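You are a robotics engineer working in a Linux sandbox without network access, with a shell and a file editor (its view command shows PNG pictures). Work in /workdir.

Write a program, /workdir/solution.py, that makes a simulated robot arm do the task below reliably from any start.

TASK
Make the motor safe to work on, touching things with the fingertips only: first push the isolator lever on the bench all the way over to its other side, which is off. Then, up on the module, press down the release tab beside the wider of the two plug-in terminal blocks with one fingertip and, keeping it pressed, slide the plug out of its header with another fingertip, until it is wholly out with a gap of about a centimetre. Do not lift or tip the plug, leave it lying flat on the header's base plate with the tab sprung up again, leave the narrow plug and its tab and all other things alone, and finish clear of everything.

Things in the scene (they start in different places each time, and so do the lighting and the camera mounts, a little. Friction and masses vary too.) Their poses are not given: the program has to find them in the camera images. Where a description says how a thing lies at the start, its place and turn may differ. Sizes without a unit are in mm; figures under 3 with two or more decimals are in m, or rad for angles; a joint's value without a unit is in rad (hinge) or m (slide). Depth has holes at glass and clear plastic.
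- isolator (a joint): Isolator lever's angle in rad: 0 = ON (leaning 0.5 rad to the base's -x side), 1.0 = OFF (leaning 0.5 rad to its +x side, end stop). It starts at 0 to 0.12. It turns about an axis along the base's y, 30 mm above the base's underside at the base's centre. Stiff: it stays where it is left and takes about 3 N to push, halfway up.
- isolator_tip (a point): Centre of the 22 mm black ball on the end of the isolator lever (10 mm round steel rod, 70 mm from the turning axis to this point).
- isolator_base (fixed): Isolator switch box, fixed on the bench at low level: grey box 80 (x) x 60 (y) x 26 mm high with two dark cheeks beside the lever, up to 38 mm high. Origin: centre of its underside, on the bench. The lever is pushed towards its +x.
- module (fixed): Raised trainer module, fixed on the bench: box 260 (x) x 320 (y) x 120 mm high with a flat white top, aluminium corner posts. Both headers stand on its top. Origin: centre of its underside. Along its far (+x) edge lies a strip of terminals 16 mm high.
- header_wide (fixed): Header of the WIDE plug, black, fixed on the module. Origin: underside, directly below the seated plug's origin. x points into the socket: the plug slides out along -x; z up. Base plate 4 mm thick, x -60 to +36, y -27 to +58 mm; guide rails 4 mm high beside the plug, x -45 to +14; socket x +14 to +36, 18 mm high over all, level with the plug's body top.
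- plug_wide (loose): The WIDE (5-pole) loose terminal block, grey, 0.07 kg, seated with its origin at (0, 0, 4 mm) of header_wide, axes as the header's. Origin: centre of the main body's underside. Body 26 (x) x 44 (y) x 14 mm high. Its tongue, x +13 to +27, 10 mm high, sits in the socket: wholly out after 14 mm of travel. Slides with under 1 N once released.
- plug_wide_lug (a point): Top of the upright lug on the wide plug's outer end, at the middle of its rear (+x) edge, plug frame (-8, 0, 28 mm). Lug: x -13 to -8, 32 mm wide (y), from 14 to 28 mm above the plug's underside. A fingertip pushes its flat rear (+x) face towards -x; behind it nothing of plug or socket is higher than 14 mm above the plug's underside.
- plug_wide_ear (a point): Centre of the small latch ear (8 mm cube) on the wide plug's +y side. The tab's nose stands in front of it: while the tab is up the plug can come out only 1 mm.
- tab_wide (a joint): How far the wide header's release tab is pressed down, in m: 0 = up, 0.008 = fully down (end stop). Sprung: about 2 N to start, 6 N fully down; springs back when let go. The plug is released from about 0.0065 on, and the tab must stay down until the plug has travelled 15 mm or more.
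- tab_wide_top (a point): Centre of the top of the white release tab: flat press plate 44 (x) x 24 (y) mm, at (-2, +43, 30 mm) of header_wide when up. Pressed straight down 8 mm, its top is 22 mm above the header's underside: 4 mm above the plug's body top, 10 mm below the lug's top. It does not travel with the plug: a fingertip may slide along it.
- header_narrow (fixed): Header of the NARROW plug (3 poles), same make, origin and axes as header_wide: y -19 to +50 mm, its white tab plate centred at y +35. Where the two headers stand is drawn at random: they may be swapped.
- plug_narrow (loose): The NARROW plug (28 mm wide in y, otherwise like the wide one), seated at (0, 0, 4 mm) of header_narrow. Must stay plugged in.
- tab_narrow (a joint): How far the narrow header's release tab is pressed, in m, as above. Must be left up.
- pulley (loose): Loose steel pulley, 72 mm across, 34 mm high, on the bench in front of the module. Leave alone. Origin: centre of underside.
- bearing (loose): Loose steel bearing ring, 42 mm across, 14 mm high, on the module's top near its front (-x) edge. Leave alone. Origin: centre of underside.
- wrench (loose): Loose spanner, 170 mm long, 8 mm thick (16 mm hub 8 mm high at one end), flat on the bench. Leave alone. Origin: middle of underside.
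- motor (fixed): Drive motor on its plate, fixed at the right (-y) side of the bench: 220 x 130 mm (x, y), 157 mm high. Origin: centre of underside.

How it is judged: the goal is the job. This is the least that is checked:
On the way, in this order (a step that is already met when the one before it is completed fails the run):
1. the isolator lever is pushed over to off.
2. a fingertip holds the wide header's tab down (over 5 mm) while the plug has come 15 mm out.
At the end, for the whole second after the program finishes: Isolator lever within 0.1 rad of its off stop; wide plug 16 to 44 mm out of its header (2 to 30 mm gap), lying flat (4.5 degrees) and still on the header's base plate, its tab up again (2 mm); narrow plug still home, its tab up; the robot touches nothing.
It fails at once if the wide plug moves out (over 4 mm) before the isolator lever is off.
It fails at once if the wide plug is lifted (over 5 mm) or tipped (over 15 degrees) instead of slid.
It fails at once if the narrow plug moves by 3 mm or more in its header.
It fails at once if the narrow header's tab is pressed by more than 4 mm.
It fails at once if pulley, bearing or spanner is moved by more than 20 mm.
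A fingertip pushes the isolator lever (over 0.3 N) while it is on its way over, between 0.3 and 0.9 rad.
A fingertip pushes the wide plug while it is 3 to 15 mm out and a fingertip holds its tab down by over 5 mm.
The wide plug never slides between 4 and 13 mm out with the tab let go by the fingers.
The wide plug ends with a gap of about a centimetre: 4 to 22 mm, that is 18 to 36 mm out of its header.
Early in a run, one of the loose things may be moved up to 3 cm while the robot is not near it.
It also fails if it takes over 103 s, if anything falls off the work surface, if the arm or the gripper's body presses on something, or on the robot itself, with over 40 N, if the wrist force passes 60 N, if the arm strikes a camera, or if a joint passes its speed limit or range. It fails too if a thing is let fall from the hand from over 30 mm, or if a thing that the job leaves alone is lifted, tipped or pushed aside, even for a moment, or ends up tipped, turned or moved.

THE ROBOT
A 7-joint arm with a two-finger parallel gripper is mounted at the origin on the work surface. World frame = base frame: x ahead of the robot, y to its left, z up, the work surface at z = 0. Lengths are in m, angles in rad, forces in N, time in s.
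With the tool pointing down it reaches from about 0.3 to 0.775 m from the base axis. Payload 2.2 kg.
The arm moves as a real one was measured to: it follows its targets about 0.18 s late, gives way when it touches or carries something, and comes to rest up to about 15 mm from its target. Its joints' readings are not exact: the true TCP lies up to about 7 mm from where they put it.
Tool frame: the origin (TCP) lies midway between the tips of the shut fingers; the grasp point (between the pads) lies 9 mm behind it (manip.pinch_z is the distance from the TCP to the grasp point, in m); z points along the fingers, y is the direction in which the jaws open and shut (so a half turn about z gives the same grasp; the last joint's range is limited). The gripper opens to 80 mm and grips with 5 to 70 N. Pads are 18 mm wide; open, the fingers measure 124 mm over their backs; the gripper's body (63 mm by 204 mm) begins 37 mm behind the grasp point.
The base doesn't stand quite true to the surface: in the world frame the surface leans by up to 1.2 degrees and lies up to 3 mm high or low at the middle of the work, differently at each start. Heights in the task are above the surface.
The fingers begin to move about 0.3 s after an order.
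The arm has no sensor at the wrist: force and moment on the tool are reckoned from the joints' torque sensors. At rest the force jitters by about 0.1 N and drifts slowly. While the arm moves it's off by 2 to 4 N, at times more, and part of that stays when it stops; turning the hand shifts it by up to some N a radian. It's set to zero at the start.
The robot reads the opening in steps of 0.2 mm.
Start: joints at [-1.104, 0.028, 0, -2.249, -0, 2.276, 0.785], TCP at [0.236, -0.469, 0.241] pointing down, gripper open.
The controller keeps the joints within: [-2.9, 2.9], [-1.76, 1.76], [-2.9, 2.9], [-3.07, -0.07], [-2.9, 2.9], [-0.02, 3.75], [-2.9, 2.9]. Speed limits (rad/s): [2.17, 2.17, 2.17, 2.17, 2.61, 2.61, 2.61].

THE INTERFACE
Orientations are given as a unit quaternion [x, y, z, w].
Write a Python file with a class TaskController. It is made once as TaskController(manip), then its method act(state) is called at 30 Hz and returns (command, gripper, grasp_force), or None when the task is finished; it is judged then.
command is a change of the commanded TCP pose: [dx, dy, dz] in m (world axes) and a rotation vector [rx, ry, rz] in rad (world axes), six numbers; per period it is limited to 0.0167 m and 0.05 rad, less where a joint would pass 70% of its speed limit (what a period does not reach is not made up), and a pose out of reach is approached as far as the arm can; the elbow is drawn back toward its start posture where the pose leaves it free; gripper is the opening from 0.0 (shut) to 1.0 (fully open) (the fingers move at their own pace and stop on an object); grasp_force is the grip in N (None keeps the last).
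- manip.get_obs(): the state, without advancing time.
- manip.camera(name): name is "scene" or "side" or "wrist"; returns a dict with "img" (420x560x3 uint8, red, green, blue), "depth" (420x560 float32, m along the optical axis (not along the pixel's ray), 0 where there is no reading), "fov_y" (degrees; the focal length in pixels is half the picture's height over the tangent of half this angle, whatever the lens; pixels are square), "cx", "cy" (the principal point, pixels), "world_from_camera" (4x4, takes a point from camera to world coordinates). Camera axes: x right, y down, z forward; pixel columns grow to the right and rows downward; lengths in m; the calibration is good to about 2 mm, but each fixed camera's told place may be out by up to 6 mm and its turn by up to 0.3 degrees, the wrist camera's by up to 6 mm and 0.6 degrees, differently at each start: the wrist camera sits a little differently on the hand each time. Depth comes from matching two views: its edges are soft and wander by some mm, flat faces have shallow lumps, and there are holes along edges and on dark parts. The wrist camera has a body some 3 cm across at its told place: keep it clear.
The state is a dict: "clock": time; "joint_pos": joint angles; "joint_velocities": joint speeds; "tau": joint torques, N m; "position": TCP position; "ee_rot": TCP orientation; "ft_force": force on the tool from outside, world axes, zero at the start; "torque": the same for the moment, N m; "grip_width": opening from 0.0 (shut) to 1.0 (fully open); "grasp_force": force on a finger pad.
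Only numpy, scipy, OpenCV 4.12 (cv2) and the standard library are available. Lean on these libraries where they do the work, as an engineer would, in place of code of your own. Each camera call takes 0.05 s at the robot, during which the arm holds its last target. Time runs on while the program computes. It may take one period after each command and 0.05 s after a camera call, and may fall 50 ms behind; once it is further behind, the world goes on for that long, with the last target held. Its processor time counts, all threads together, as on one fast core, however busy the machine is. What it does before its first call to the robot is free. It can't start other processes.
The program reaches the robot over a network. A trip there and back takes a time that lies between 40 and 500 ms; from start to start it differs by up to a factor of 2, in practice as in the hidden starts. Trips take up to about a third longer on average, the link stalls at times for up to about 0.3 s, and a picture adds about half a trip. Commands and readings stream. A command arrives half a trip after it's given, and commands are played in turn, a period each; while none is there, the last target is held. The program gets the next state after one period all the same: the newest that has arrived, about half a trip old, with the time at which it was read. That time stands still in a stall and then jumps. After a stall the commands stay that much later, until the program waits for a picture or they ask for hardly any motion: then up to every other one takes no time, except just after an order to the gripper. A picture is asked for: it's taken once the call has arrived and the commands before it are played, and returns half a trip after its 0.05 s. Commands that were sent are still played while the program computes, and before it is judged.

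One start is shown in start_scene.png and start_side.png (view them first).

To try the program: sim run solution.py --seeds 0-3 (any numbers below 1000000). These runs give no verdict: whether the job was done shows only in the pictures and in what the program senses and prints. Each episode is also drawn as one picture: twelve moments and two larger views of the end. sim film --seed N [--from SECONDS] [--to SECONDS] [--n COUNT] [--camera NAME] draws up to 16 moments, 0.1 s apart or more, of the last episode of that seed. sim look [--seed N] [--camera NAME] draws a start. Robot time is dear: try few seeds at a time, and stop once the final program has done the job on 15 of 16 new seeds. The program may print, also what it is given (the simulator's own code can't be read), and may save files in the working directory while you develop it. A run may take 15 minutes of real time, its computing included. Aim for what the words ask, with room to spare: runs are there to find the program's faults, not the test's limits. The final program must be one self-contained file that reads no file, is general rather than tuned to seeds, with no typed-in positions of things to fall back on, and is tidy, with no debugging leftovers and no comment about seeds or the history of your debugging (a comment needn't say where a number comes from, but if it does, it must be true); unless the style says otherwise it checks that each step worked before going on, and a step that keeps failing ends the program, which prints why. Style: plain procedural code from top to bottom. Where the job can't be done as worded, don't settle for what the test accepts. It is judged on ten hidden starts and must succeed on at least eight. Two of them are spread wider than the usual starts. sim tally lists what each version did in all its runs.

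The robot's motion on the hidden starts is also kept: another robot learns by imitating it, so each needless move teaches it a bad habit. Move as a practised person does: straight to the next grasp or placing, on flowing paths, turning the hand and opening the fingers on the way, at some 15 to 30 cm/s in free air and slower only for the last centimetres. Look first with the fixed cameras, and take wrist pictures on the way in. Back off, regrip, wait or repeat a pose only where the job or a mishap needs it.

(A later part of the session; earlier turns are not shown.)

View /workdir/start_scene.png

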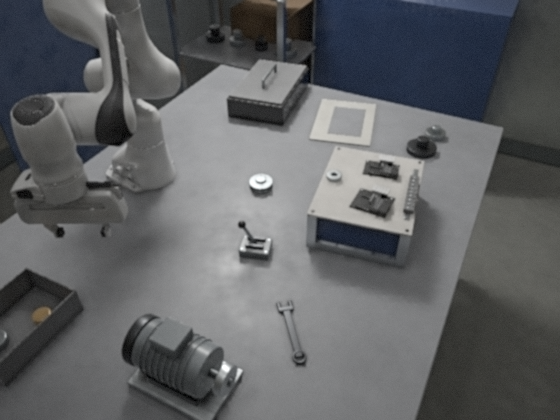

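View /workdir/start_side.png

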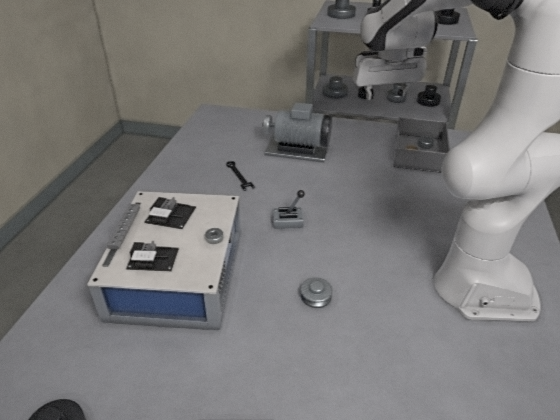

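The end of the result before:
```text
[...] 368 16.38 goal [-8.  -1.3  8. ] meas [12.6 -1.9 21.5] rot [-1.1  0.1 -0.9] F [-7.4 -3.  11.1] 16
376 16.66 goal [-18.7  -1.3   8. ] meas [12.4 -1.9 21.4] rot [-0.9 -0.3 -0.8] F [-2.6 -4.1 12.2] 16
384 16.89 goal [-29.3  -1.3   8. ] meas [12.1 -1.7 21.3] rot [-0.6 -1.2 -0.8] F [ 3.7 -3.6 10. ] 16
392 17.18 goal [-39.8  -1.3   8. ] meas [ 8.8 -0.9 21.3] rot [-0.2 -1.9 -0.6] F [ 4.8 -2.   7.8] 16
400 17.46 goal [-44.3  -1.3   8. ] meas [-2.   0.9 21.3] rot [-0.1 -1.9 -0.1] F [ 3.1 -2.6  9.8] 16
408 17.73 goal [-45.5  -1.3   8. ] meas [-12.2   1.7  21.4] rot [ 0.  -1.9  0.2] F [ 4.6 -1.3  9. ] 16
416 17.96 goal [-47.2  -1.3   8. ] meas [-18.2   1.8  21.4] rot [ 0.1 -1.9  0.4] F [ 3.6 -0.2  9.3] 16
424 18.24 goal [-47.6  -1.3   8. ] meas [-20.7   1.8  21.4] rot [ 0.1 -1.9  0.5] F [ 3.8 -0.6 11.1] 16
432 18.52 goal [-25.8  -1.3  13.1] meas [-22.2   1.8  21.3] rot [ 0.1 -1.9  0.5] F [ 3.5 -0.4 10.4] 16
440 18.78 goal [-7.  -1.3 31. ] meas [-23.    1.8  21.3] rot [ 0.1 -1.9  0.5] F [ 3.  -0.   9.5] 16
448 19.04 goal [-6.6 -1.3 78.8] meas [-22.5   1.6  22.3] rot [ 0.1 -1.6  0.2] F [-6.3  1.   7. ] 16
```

```bash
cd /workdir; sed -i 's/x += 0.005/x += 0.010/' solution.py; sim run solution.py --seeds 100-107 | grep -v printed
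```

```text
seed 100: ran (19.12 s, 0.18 s of it while the program computed)
  peaks (forces smoothed over 0.04 s; joint_speed as a share of its limit): {'wrist_N': 11.55, 'joint_speed': 0.23}
    Done: the isolator is off and the wide plug is 24.5 mm out.
seed 101: ran (18.79 s, 0.27 s of it while the program computed)
  peaks (forces smoothed over 0.04 s; joint_speed as a share of its limit): {'wrist_N': 13.85, 'joint_speed': 0.25}
    Done: the isolator is off and the wide plug is 23.0 mm out.
seed 102: ran (19.27 s, 0.08 s of it while the program computed)
  peaks (forces smoothed over 0.04 s; joint_speed as a share of its limit): {'wrist_N': 12.3, 'joint_speed': 0.24}
    Done: the isolator is off and the wide plug is 24.0 mm out.
seed 103: ran (19.41 s, 0.1 s of it while the program computed)
  peaks (forces smoothed over 0.04 s; joint_speed as a share of its limit): {'wrist_N': 12.72, 'joint_speed': 0.25}
    Done: the isolator is off and the wide plug is 25.0 mm out.
seed 104: ran (17.01 s, 0.2 s of it while the program computed)
  peaks (forces smoothed over 0.04 s; joint_speed as a share of its limit): {'wrist_N': 11.59, 'joint_speed': 0.23}
    Done: the isolator is off and the wide plug is 23.5 mm out.
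seed 105: ran (17.67 s, 0.11 s of it while the program computed)
  peaks (forces smoothed over 0.04 s; joint_speed as a share of its limit): {'wrist_N': 11.08, 'joint_speed': 0.32}
    Done: the isolator is off and the wide plug is 27.5 mm out.
seed 106: ran (18.18 s, 0.2 s of it while the program computed)
  peaks (forces smoothed over 0.04 s; joint_speed as a share of its limit): {'wrist_N': 9.8, 'joint_speed': 0.26}
    Done: the isolator is off and the wide plug is 23.5 mm out.
seed 107: ran (19.52 s, 0.2 s of it while the program computed)
  peaks (forces smoothed over 0.04 s; joint_speed as a share of its limit): {'wrist_N': 11.05, 'joint_speed': 0.25}
    Done: the isolator is off and the wide plug is 24.0 mm out.
seed 100 drawn, picture: /workdir/pics/film_41_100.png
seed 101 drawn, picture: /workdir/pics/film_41_101.png
seed 102 drawn, picture: /workdir/pics/film_41_102.png
seed 103 drawn, picture: /workdir/pics/film_41_103.png
seed 104 drawn, picture: /workdir/pics/film_41_104.png
seed 105 drawn, picture: /workdir/pics/film_41_105.png
seed 106 drawn, picture: /workdir/pics/film_41_106.png
seed 107 drawn, picture: /workdir/pics/film_41_107.png
8 run
```

```bash
cd /workdir; sim run solution.py --seeds 108-115 | grep -v printed; python3 - <<'E'
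import cv2,glob,numpy as np
for n,r in(('a',range(100,108)),('b',range(108,116))):
    ims=[cv2.imread(sorted(glob.glob(f'pics/film_*_{s}.png'))[-1])[675:] for s in r]
    cv2.imwrite(f'pics/{n}.png',np.vstack([np.hstack(ims[i:i+2]) for i in range(0,8,2)]))
E
```

View /workdir/pics/a.png

View /workdir/pics/b.png

```text
seed 108: ran (18.97 s, 0.17 s of it while the program computed)
  peaks (forces smoothed over 0.04 s; joint_speed as a share of its limit): {'wrist_N': 10.42, 'joint_speed': 0.23}
    Done: the isolator is off and the wide plug is 24.0 mm out.
seed 109: ran (19.37 s, 0.22 s of it while the program computed)
  peaks (forces smoothed over 0.04 s; joint_speed as a share of its limit): {'wrist_N': 13.39, 'joint_speed': 0.27}
    Done: the isolator is off and the wide plug is 23.0 mm out.
seed 110: ran (19.8 s, 0.17 s of it while the program computed)
  peaks (forces smoothed over 0.04 s; joint_speed as a share of its limit): {'wrist_N': 11.22, 'joint_speed': 0.3}
    Done: the isolator is off and the wide plug is 24.5 mm out.
seed 111: ran (16.82 s, 0.15 s of it while the program computed)
  peaks (forces smoothed over 0.04 s; joint_speed as a share of its limit): {'wrist_N': 11.42, 'joint_speed': 0.29}
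    Done: the isolator is off and the wide plug is 24.5 mm out.
seed 112: ran (16.82 s, 0.08 s of it while the program computed)
  peaks (forces smoothed over 0.04 s; joint_speed as a share of its limit): {'wrist_N': 11.41, 'joint_speed': 0.25}
    Done: the isolator is off and the wide plug is 22.5 mm out.
seed 113: ran (18.13 s, 0.1 s of it while the program computed)
  peaks (forces smoothed over 0.04 s; joint_speed as a share of its limit): {'wrist_N': 11.61, 'joint_speed': 0.33}
    Done: the isolator is off and the wide plug is 23.0 mm out.
seed 114: ran (18.34 s, 0.16 s of it while the program computed)
  peaks (forces smoothed over 0.04 s; joint_speed as a share of its limit): {'wrist_N': 13.72, 'joint_speed': 0.29}
    Done: the isolator is off and the wide plug is 23.5 mm out.
seed 115: ran (17.47 s, 0.12 s of it while the program computed)
  peaks (forces smoothed over 0.04 s; joint_speed as a share of its limit): {'wrist_N': 12.12, 'joint_speed': 0.22}
    Done: the isolator is off and the wide plug is 24.0 mm out.
seed 108 drawn, picture: /workdir/pics/film_49_108.png
seed 109 drawn, picture: /workdir/pics/film_49_109.png
seed 110 drawn, picture: /workdir/pics/film_49_110.png
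seed 111 drawn, picture: /workdir/pics/film_49_111.png
seed 112 drawn, picture: /workdir/pics/film_49_112.png
seed 113 drawn, picture: /workdir/pics/film_49_113.png
seed 114 drawn, picture: /workdir/pics/film_49_114.png
seed 115 drawn, picture: /workdir/pics/film_49_115.png
8 run
```

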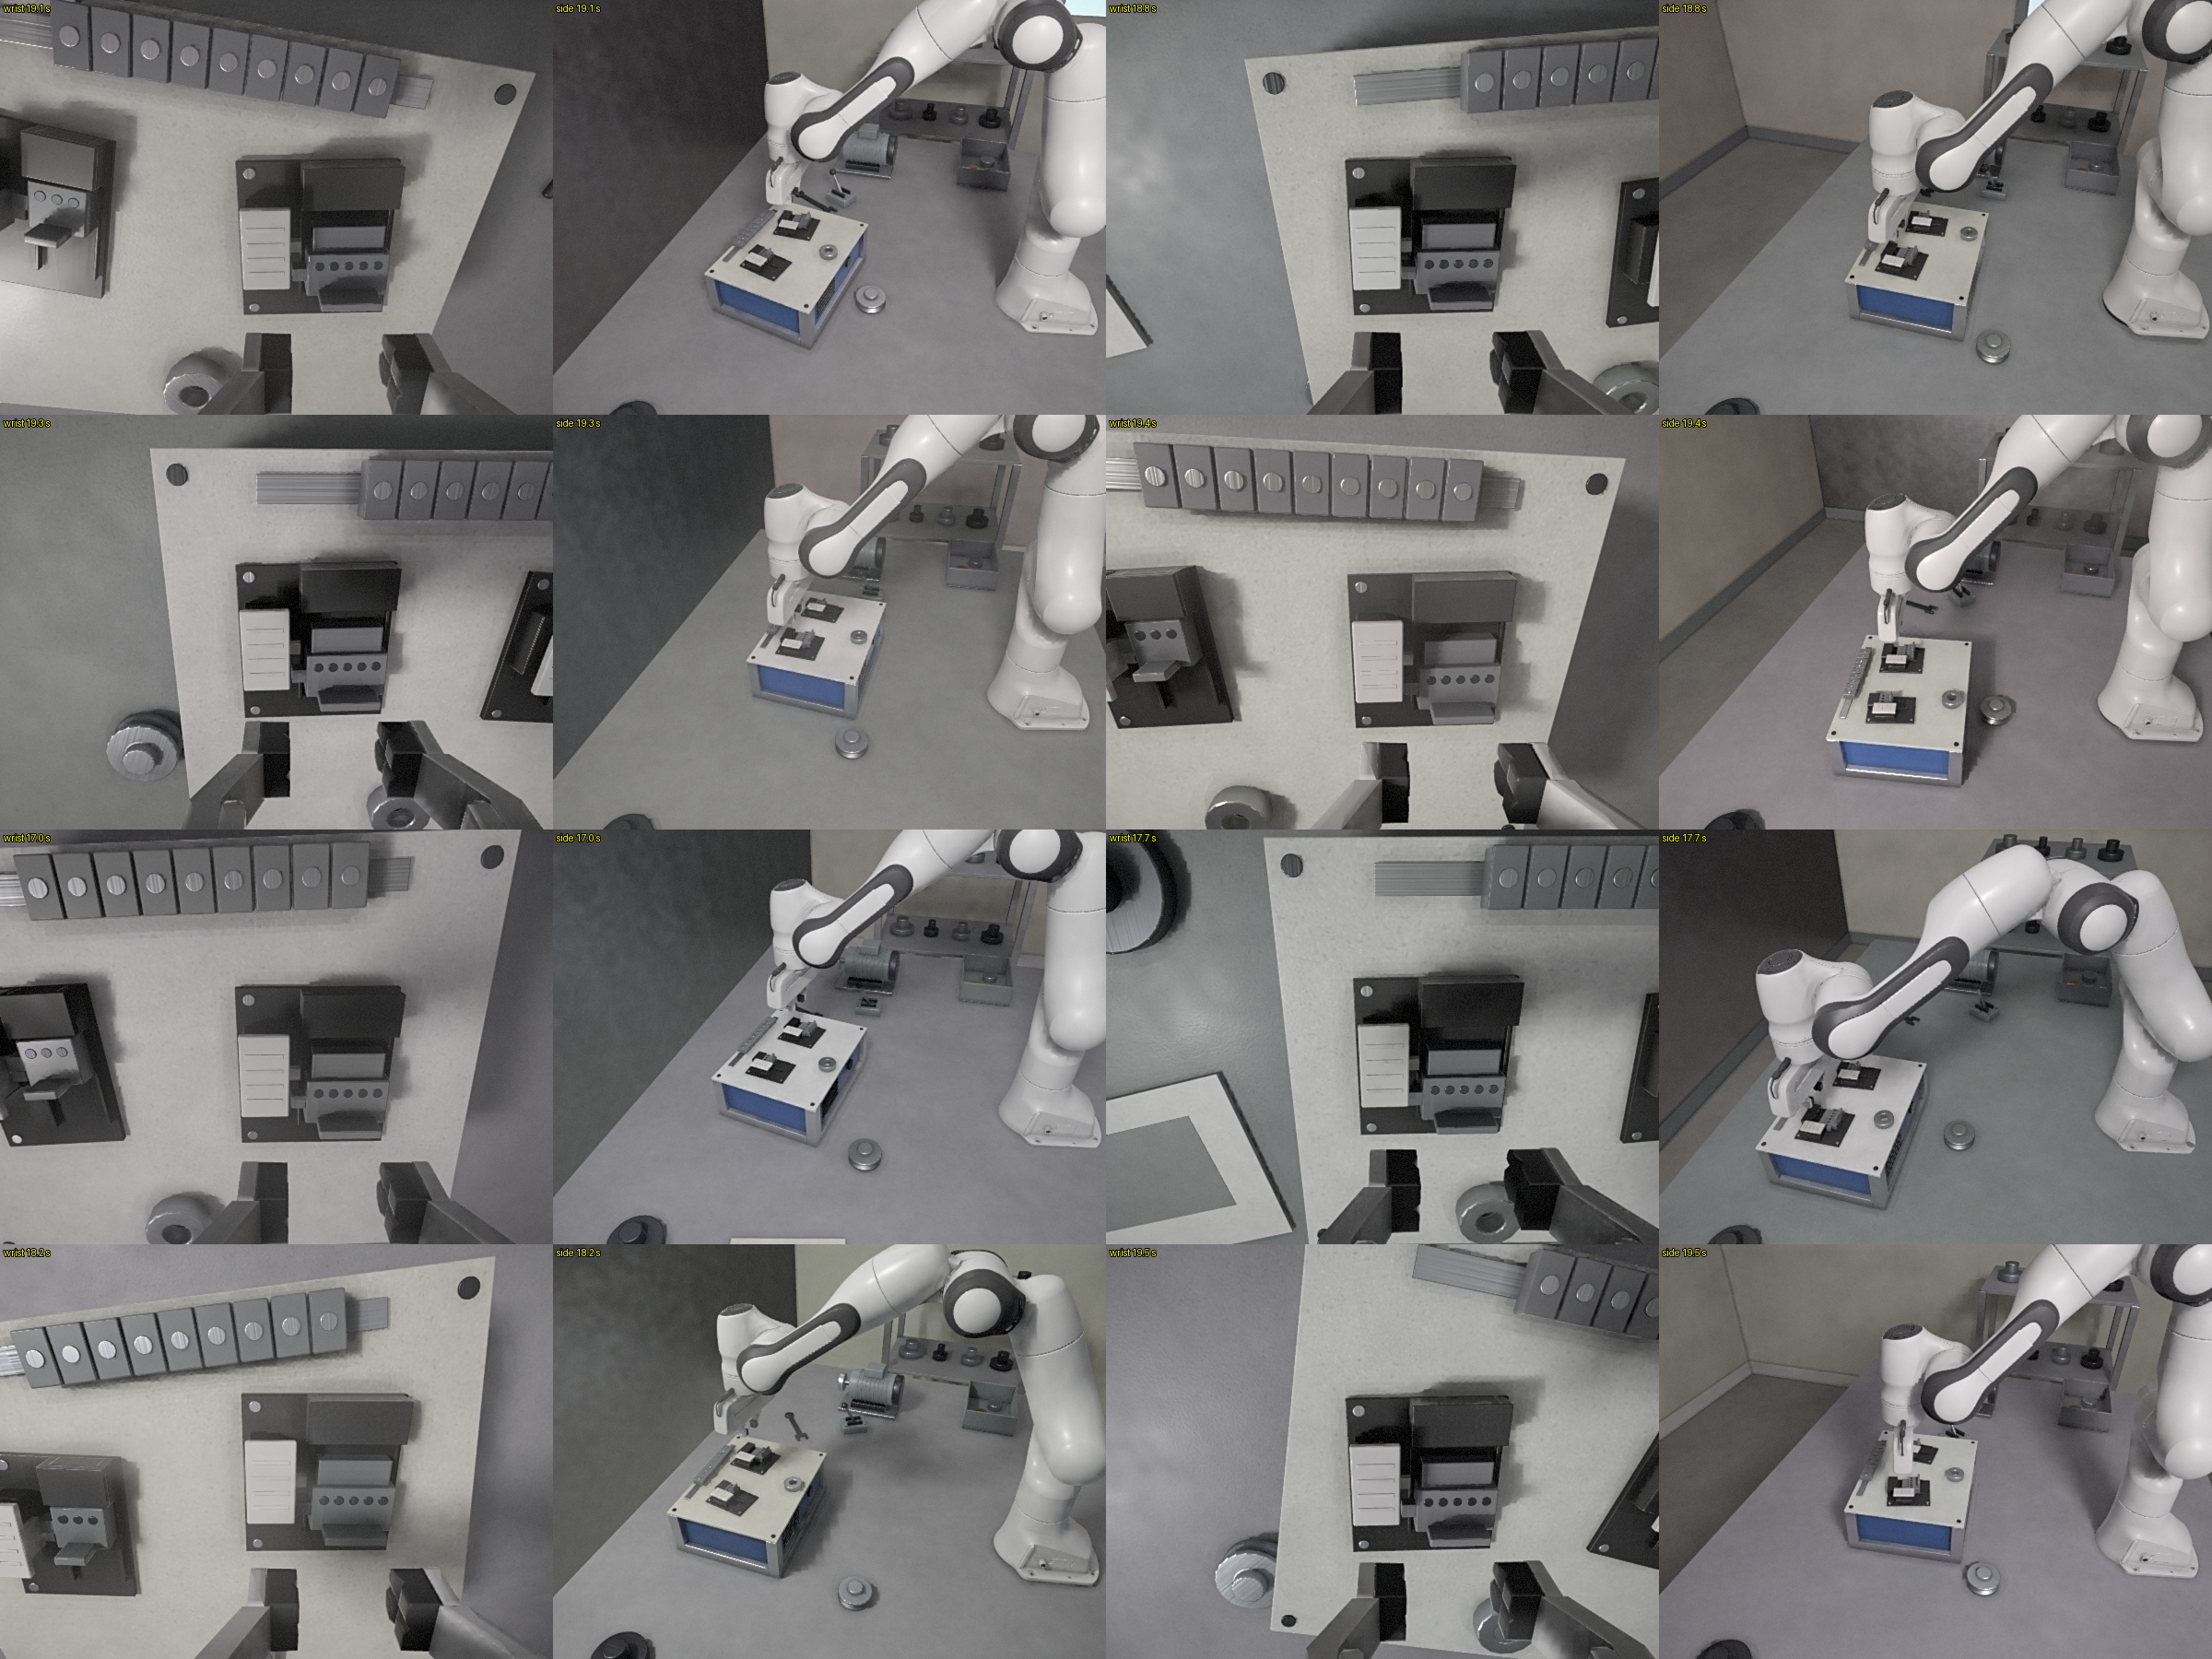

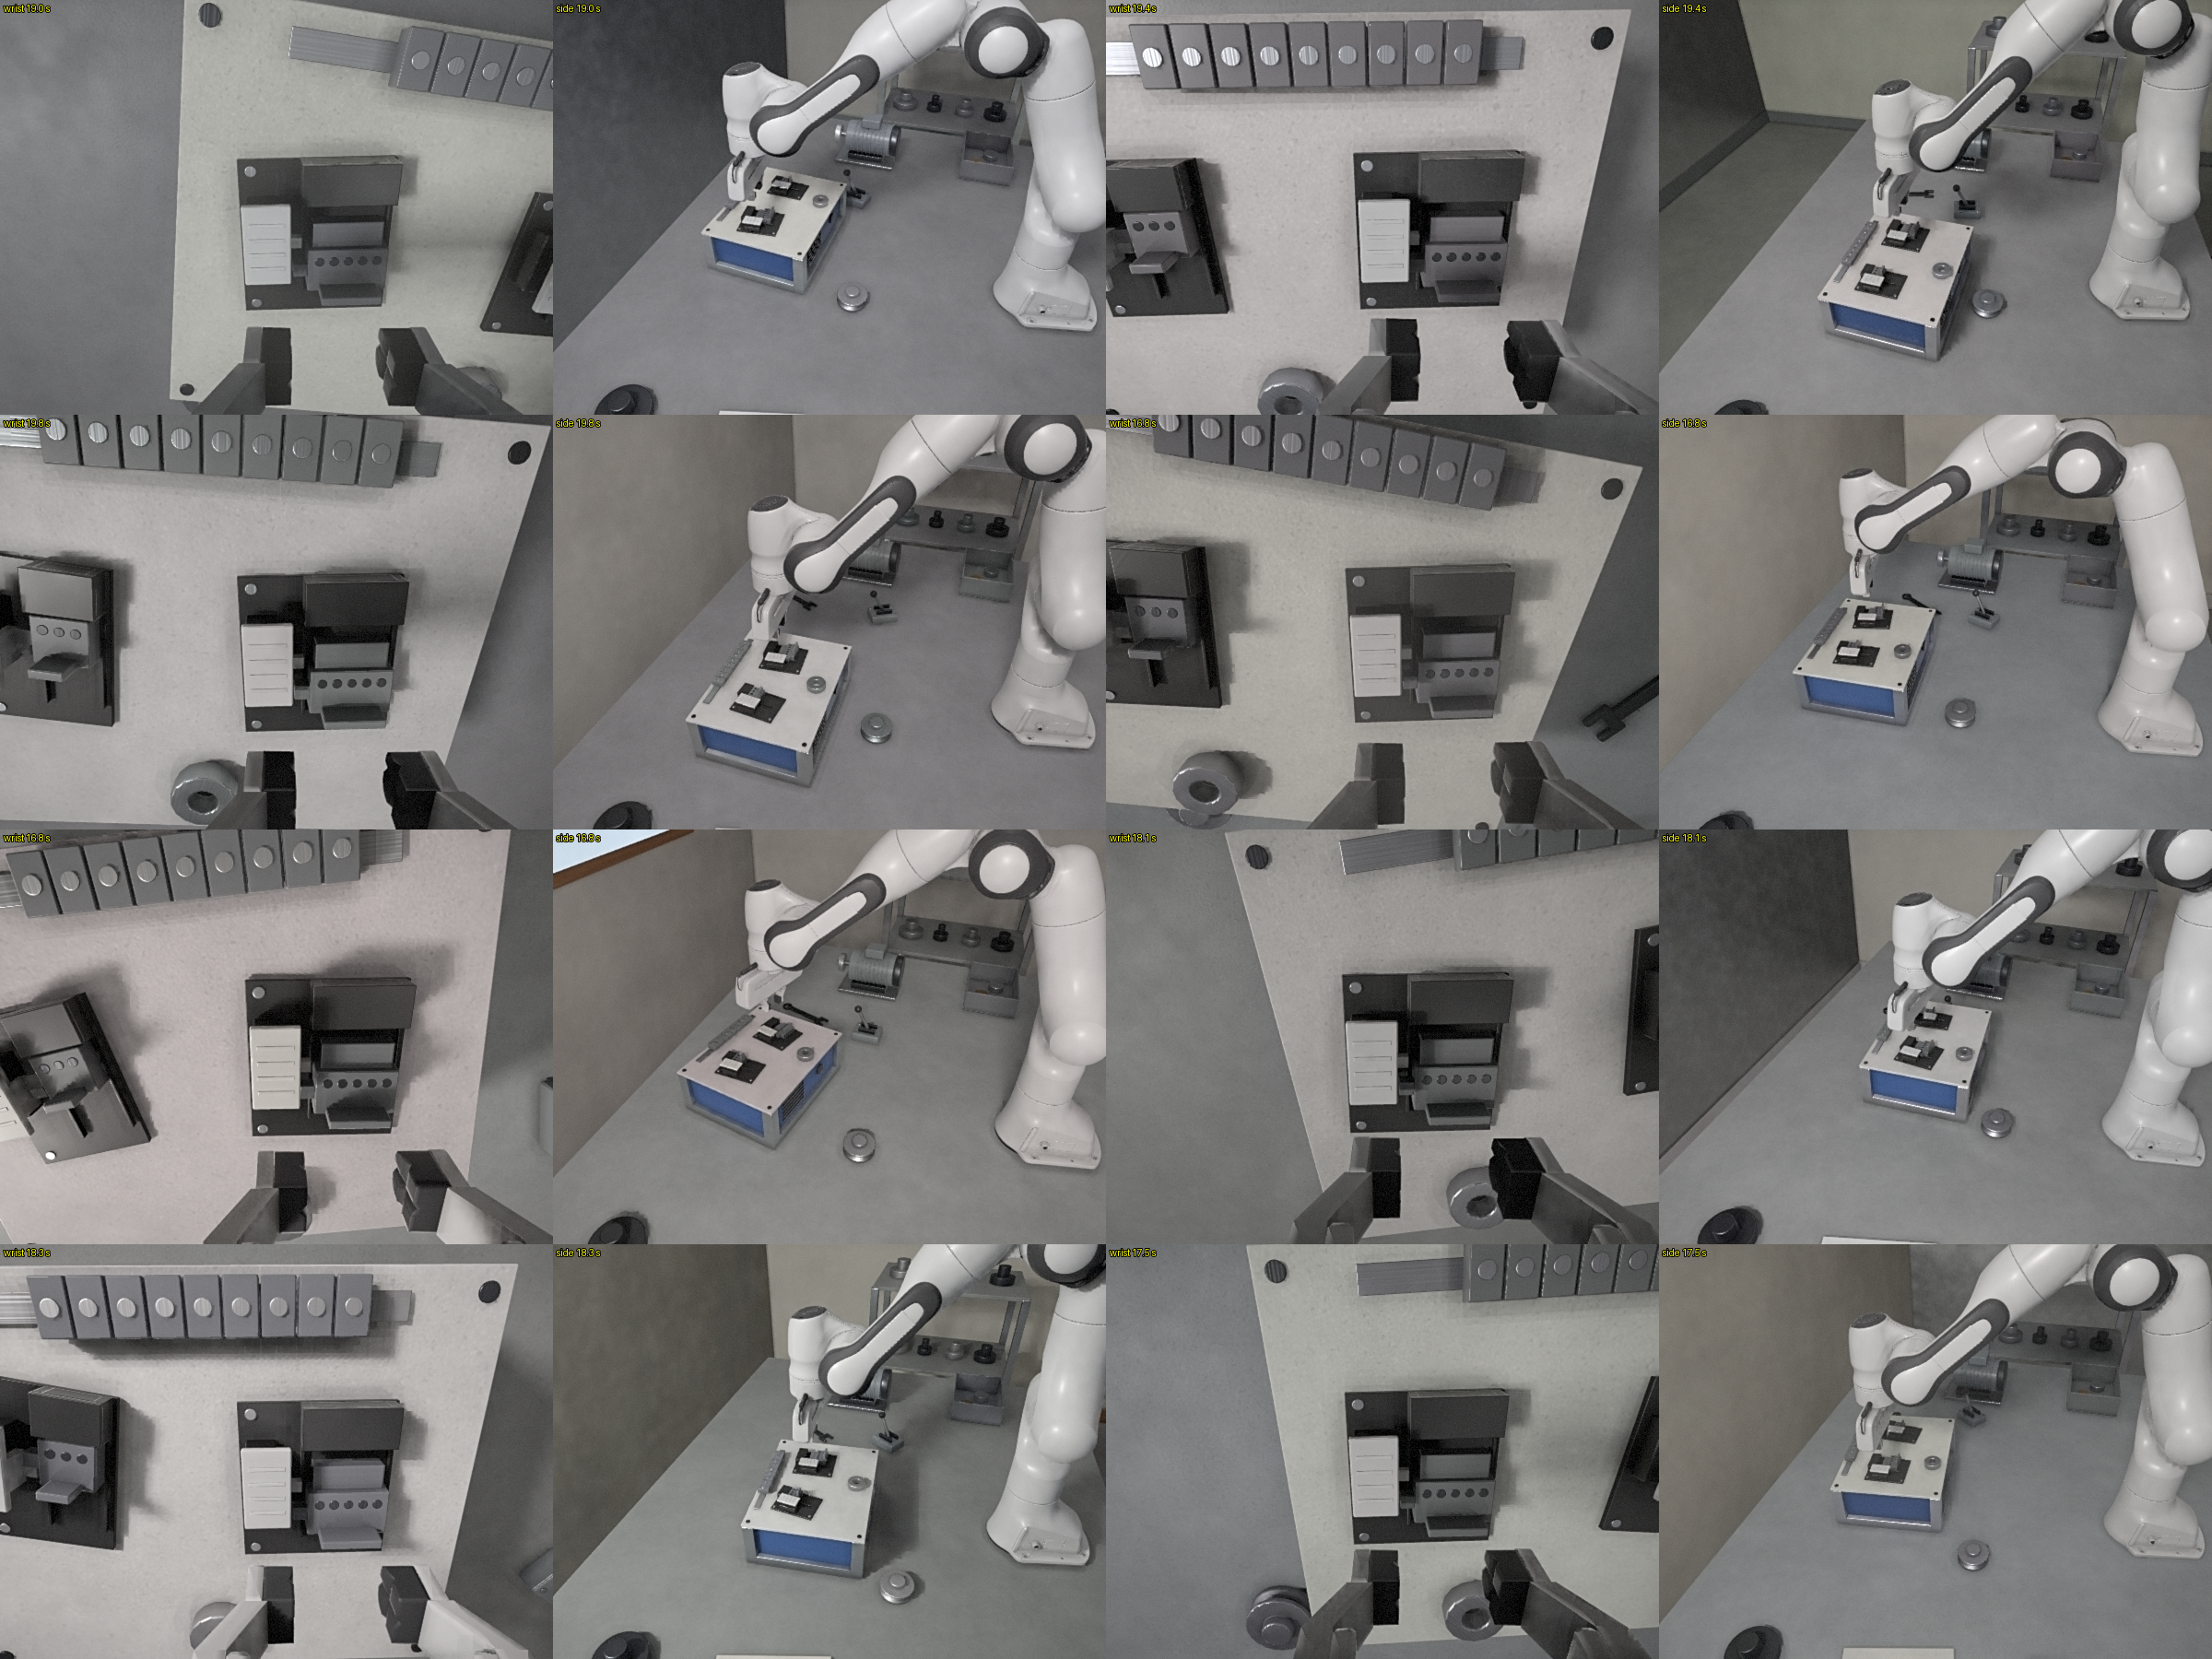

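```bash
cd /workdir; sim film --seed 108 --from 4.5 --to 10 --n 12 --camera side; sim tally | tail -20; mkdir -p scratch; mv base.py coarse*.py dev.py e[0-9].py ed.py f[12].py grab.py probe.py shim*.py show.py summ.py t[0-9].py v*.py data old scratch/; rm -rf __pycache__; ls; grep -n "print\|open(\|seed" solution.py
```

```text
picture: /workdir/pics/part_2_108.png
version 1, grab.py: 12 runs, on seeds 0-11; peak wrist force 0 N, highest fall 0 mm, largest shift of a thing to be left alone 0 mm
version 2, probe.py: 3 runs, on seeds 0-2; peak wrist force 2 N, highest fall 0 mm, largest shift of a thing to be left alone 0 mm
version 3, dev.py: 2 runs, on seeds 0-1; peak wrist force 12 N, highest fall 0 mm, largest shift of a thing to be left alone 0 mm
version 4, dev.py: 4 runs, on seeds 2-5; peak wrist force 11 N, highest fall 0 mm, largest shift of a thing to be left alone 0 mm
version 5, dev.py: 3 runs, on seeds 6-8; peak wrist force 11 N, highest fall 0 mm, largest shift of a thing to be left alone 0 mm
version 6, dev.py: 6 runs, on seeds 7,9-13; peak wrist force 13 N, highest fall 0 mm, largest shift of a thing to be left alone 0 mm
version 7, f1.py: 1 runs, on seeds 14; peak wrist force 11 N, highest fall 0 mm, largest shift of a thing to be left alone 0 mm
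version 8, f2.py: 1 runs, on seeds 15; peak wrist force 5 N, highest fall 0 mm, largest shift of a thing to be left alone 0 mm
version 9, f1.py: 1 runs, on seeds 15; peak wrist force 19 N, highest fall 0 mm, largest shift of a thing to be left alone 0 mm
version 10, solution.py as it stands: 16 runs, on seeds 100-115; peak wrist force 14 N, highest fall 0 mm, largest shift of a thing to be left alone 0 mm
pics
scratch
solution.py
start_scene.png
start_side.png
584:        print(f"Done: the isolator is off and the wide plug is {out * 1000:.1f} mm out.")
586:        print(f"Stopped: {reason}.")
```

View /workdir/pics/part_2_108.png

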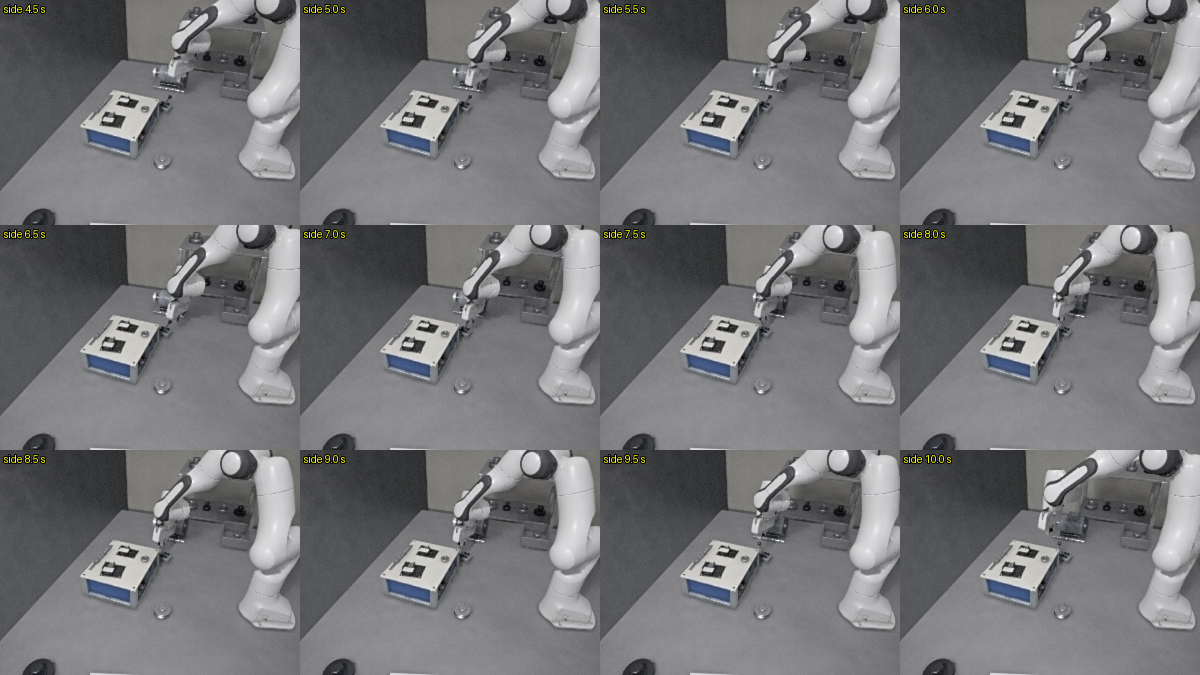

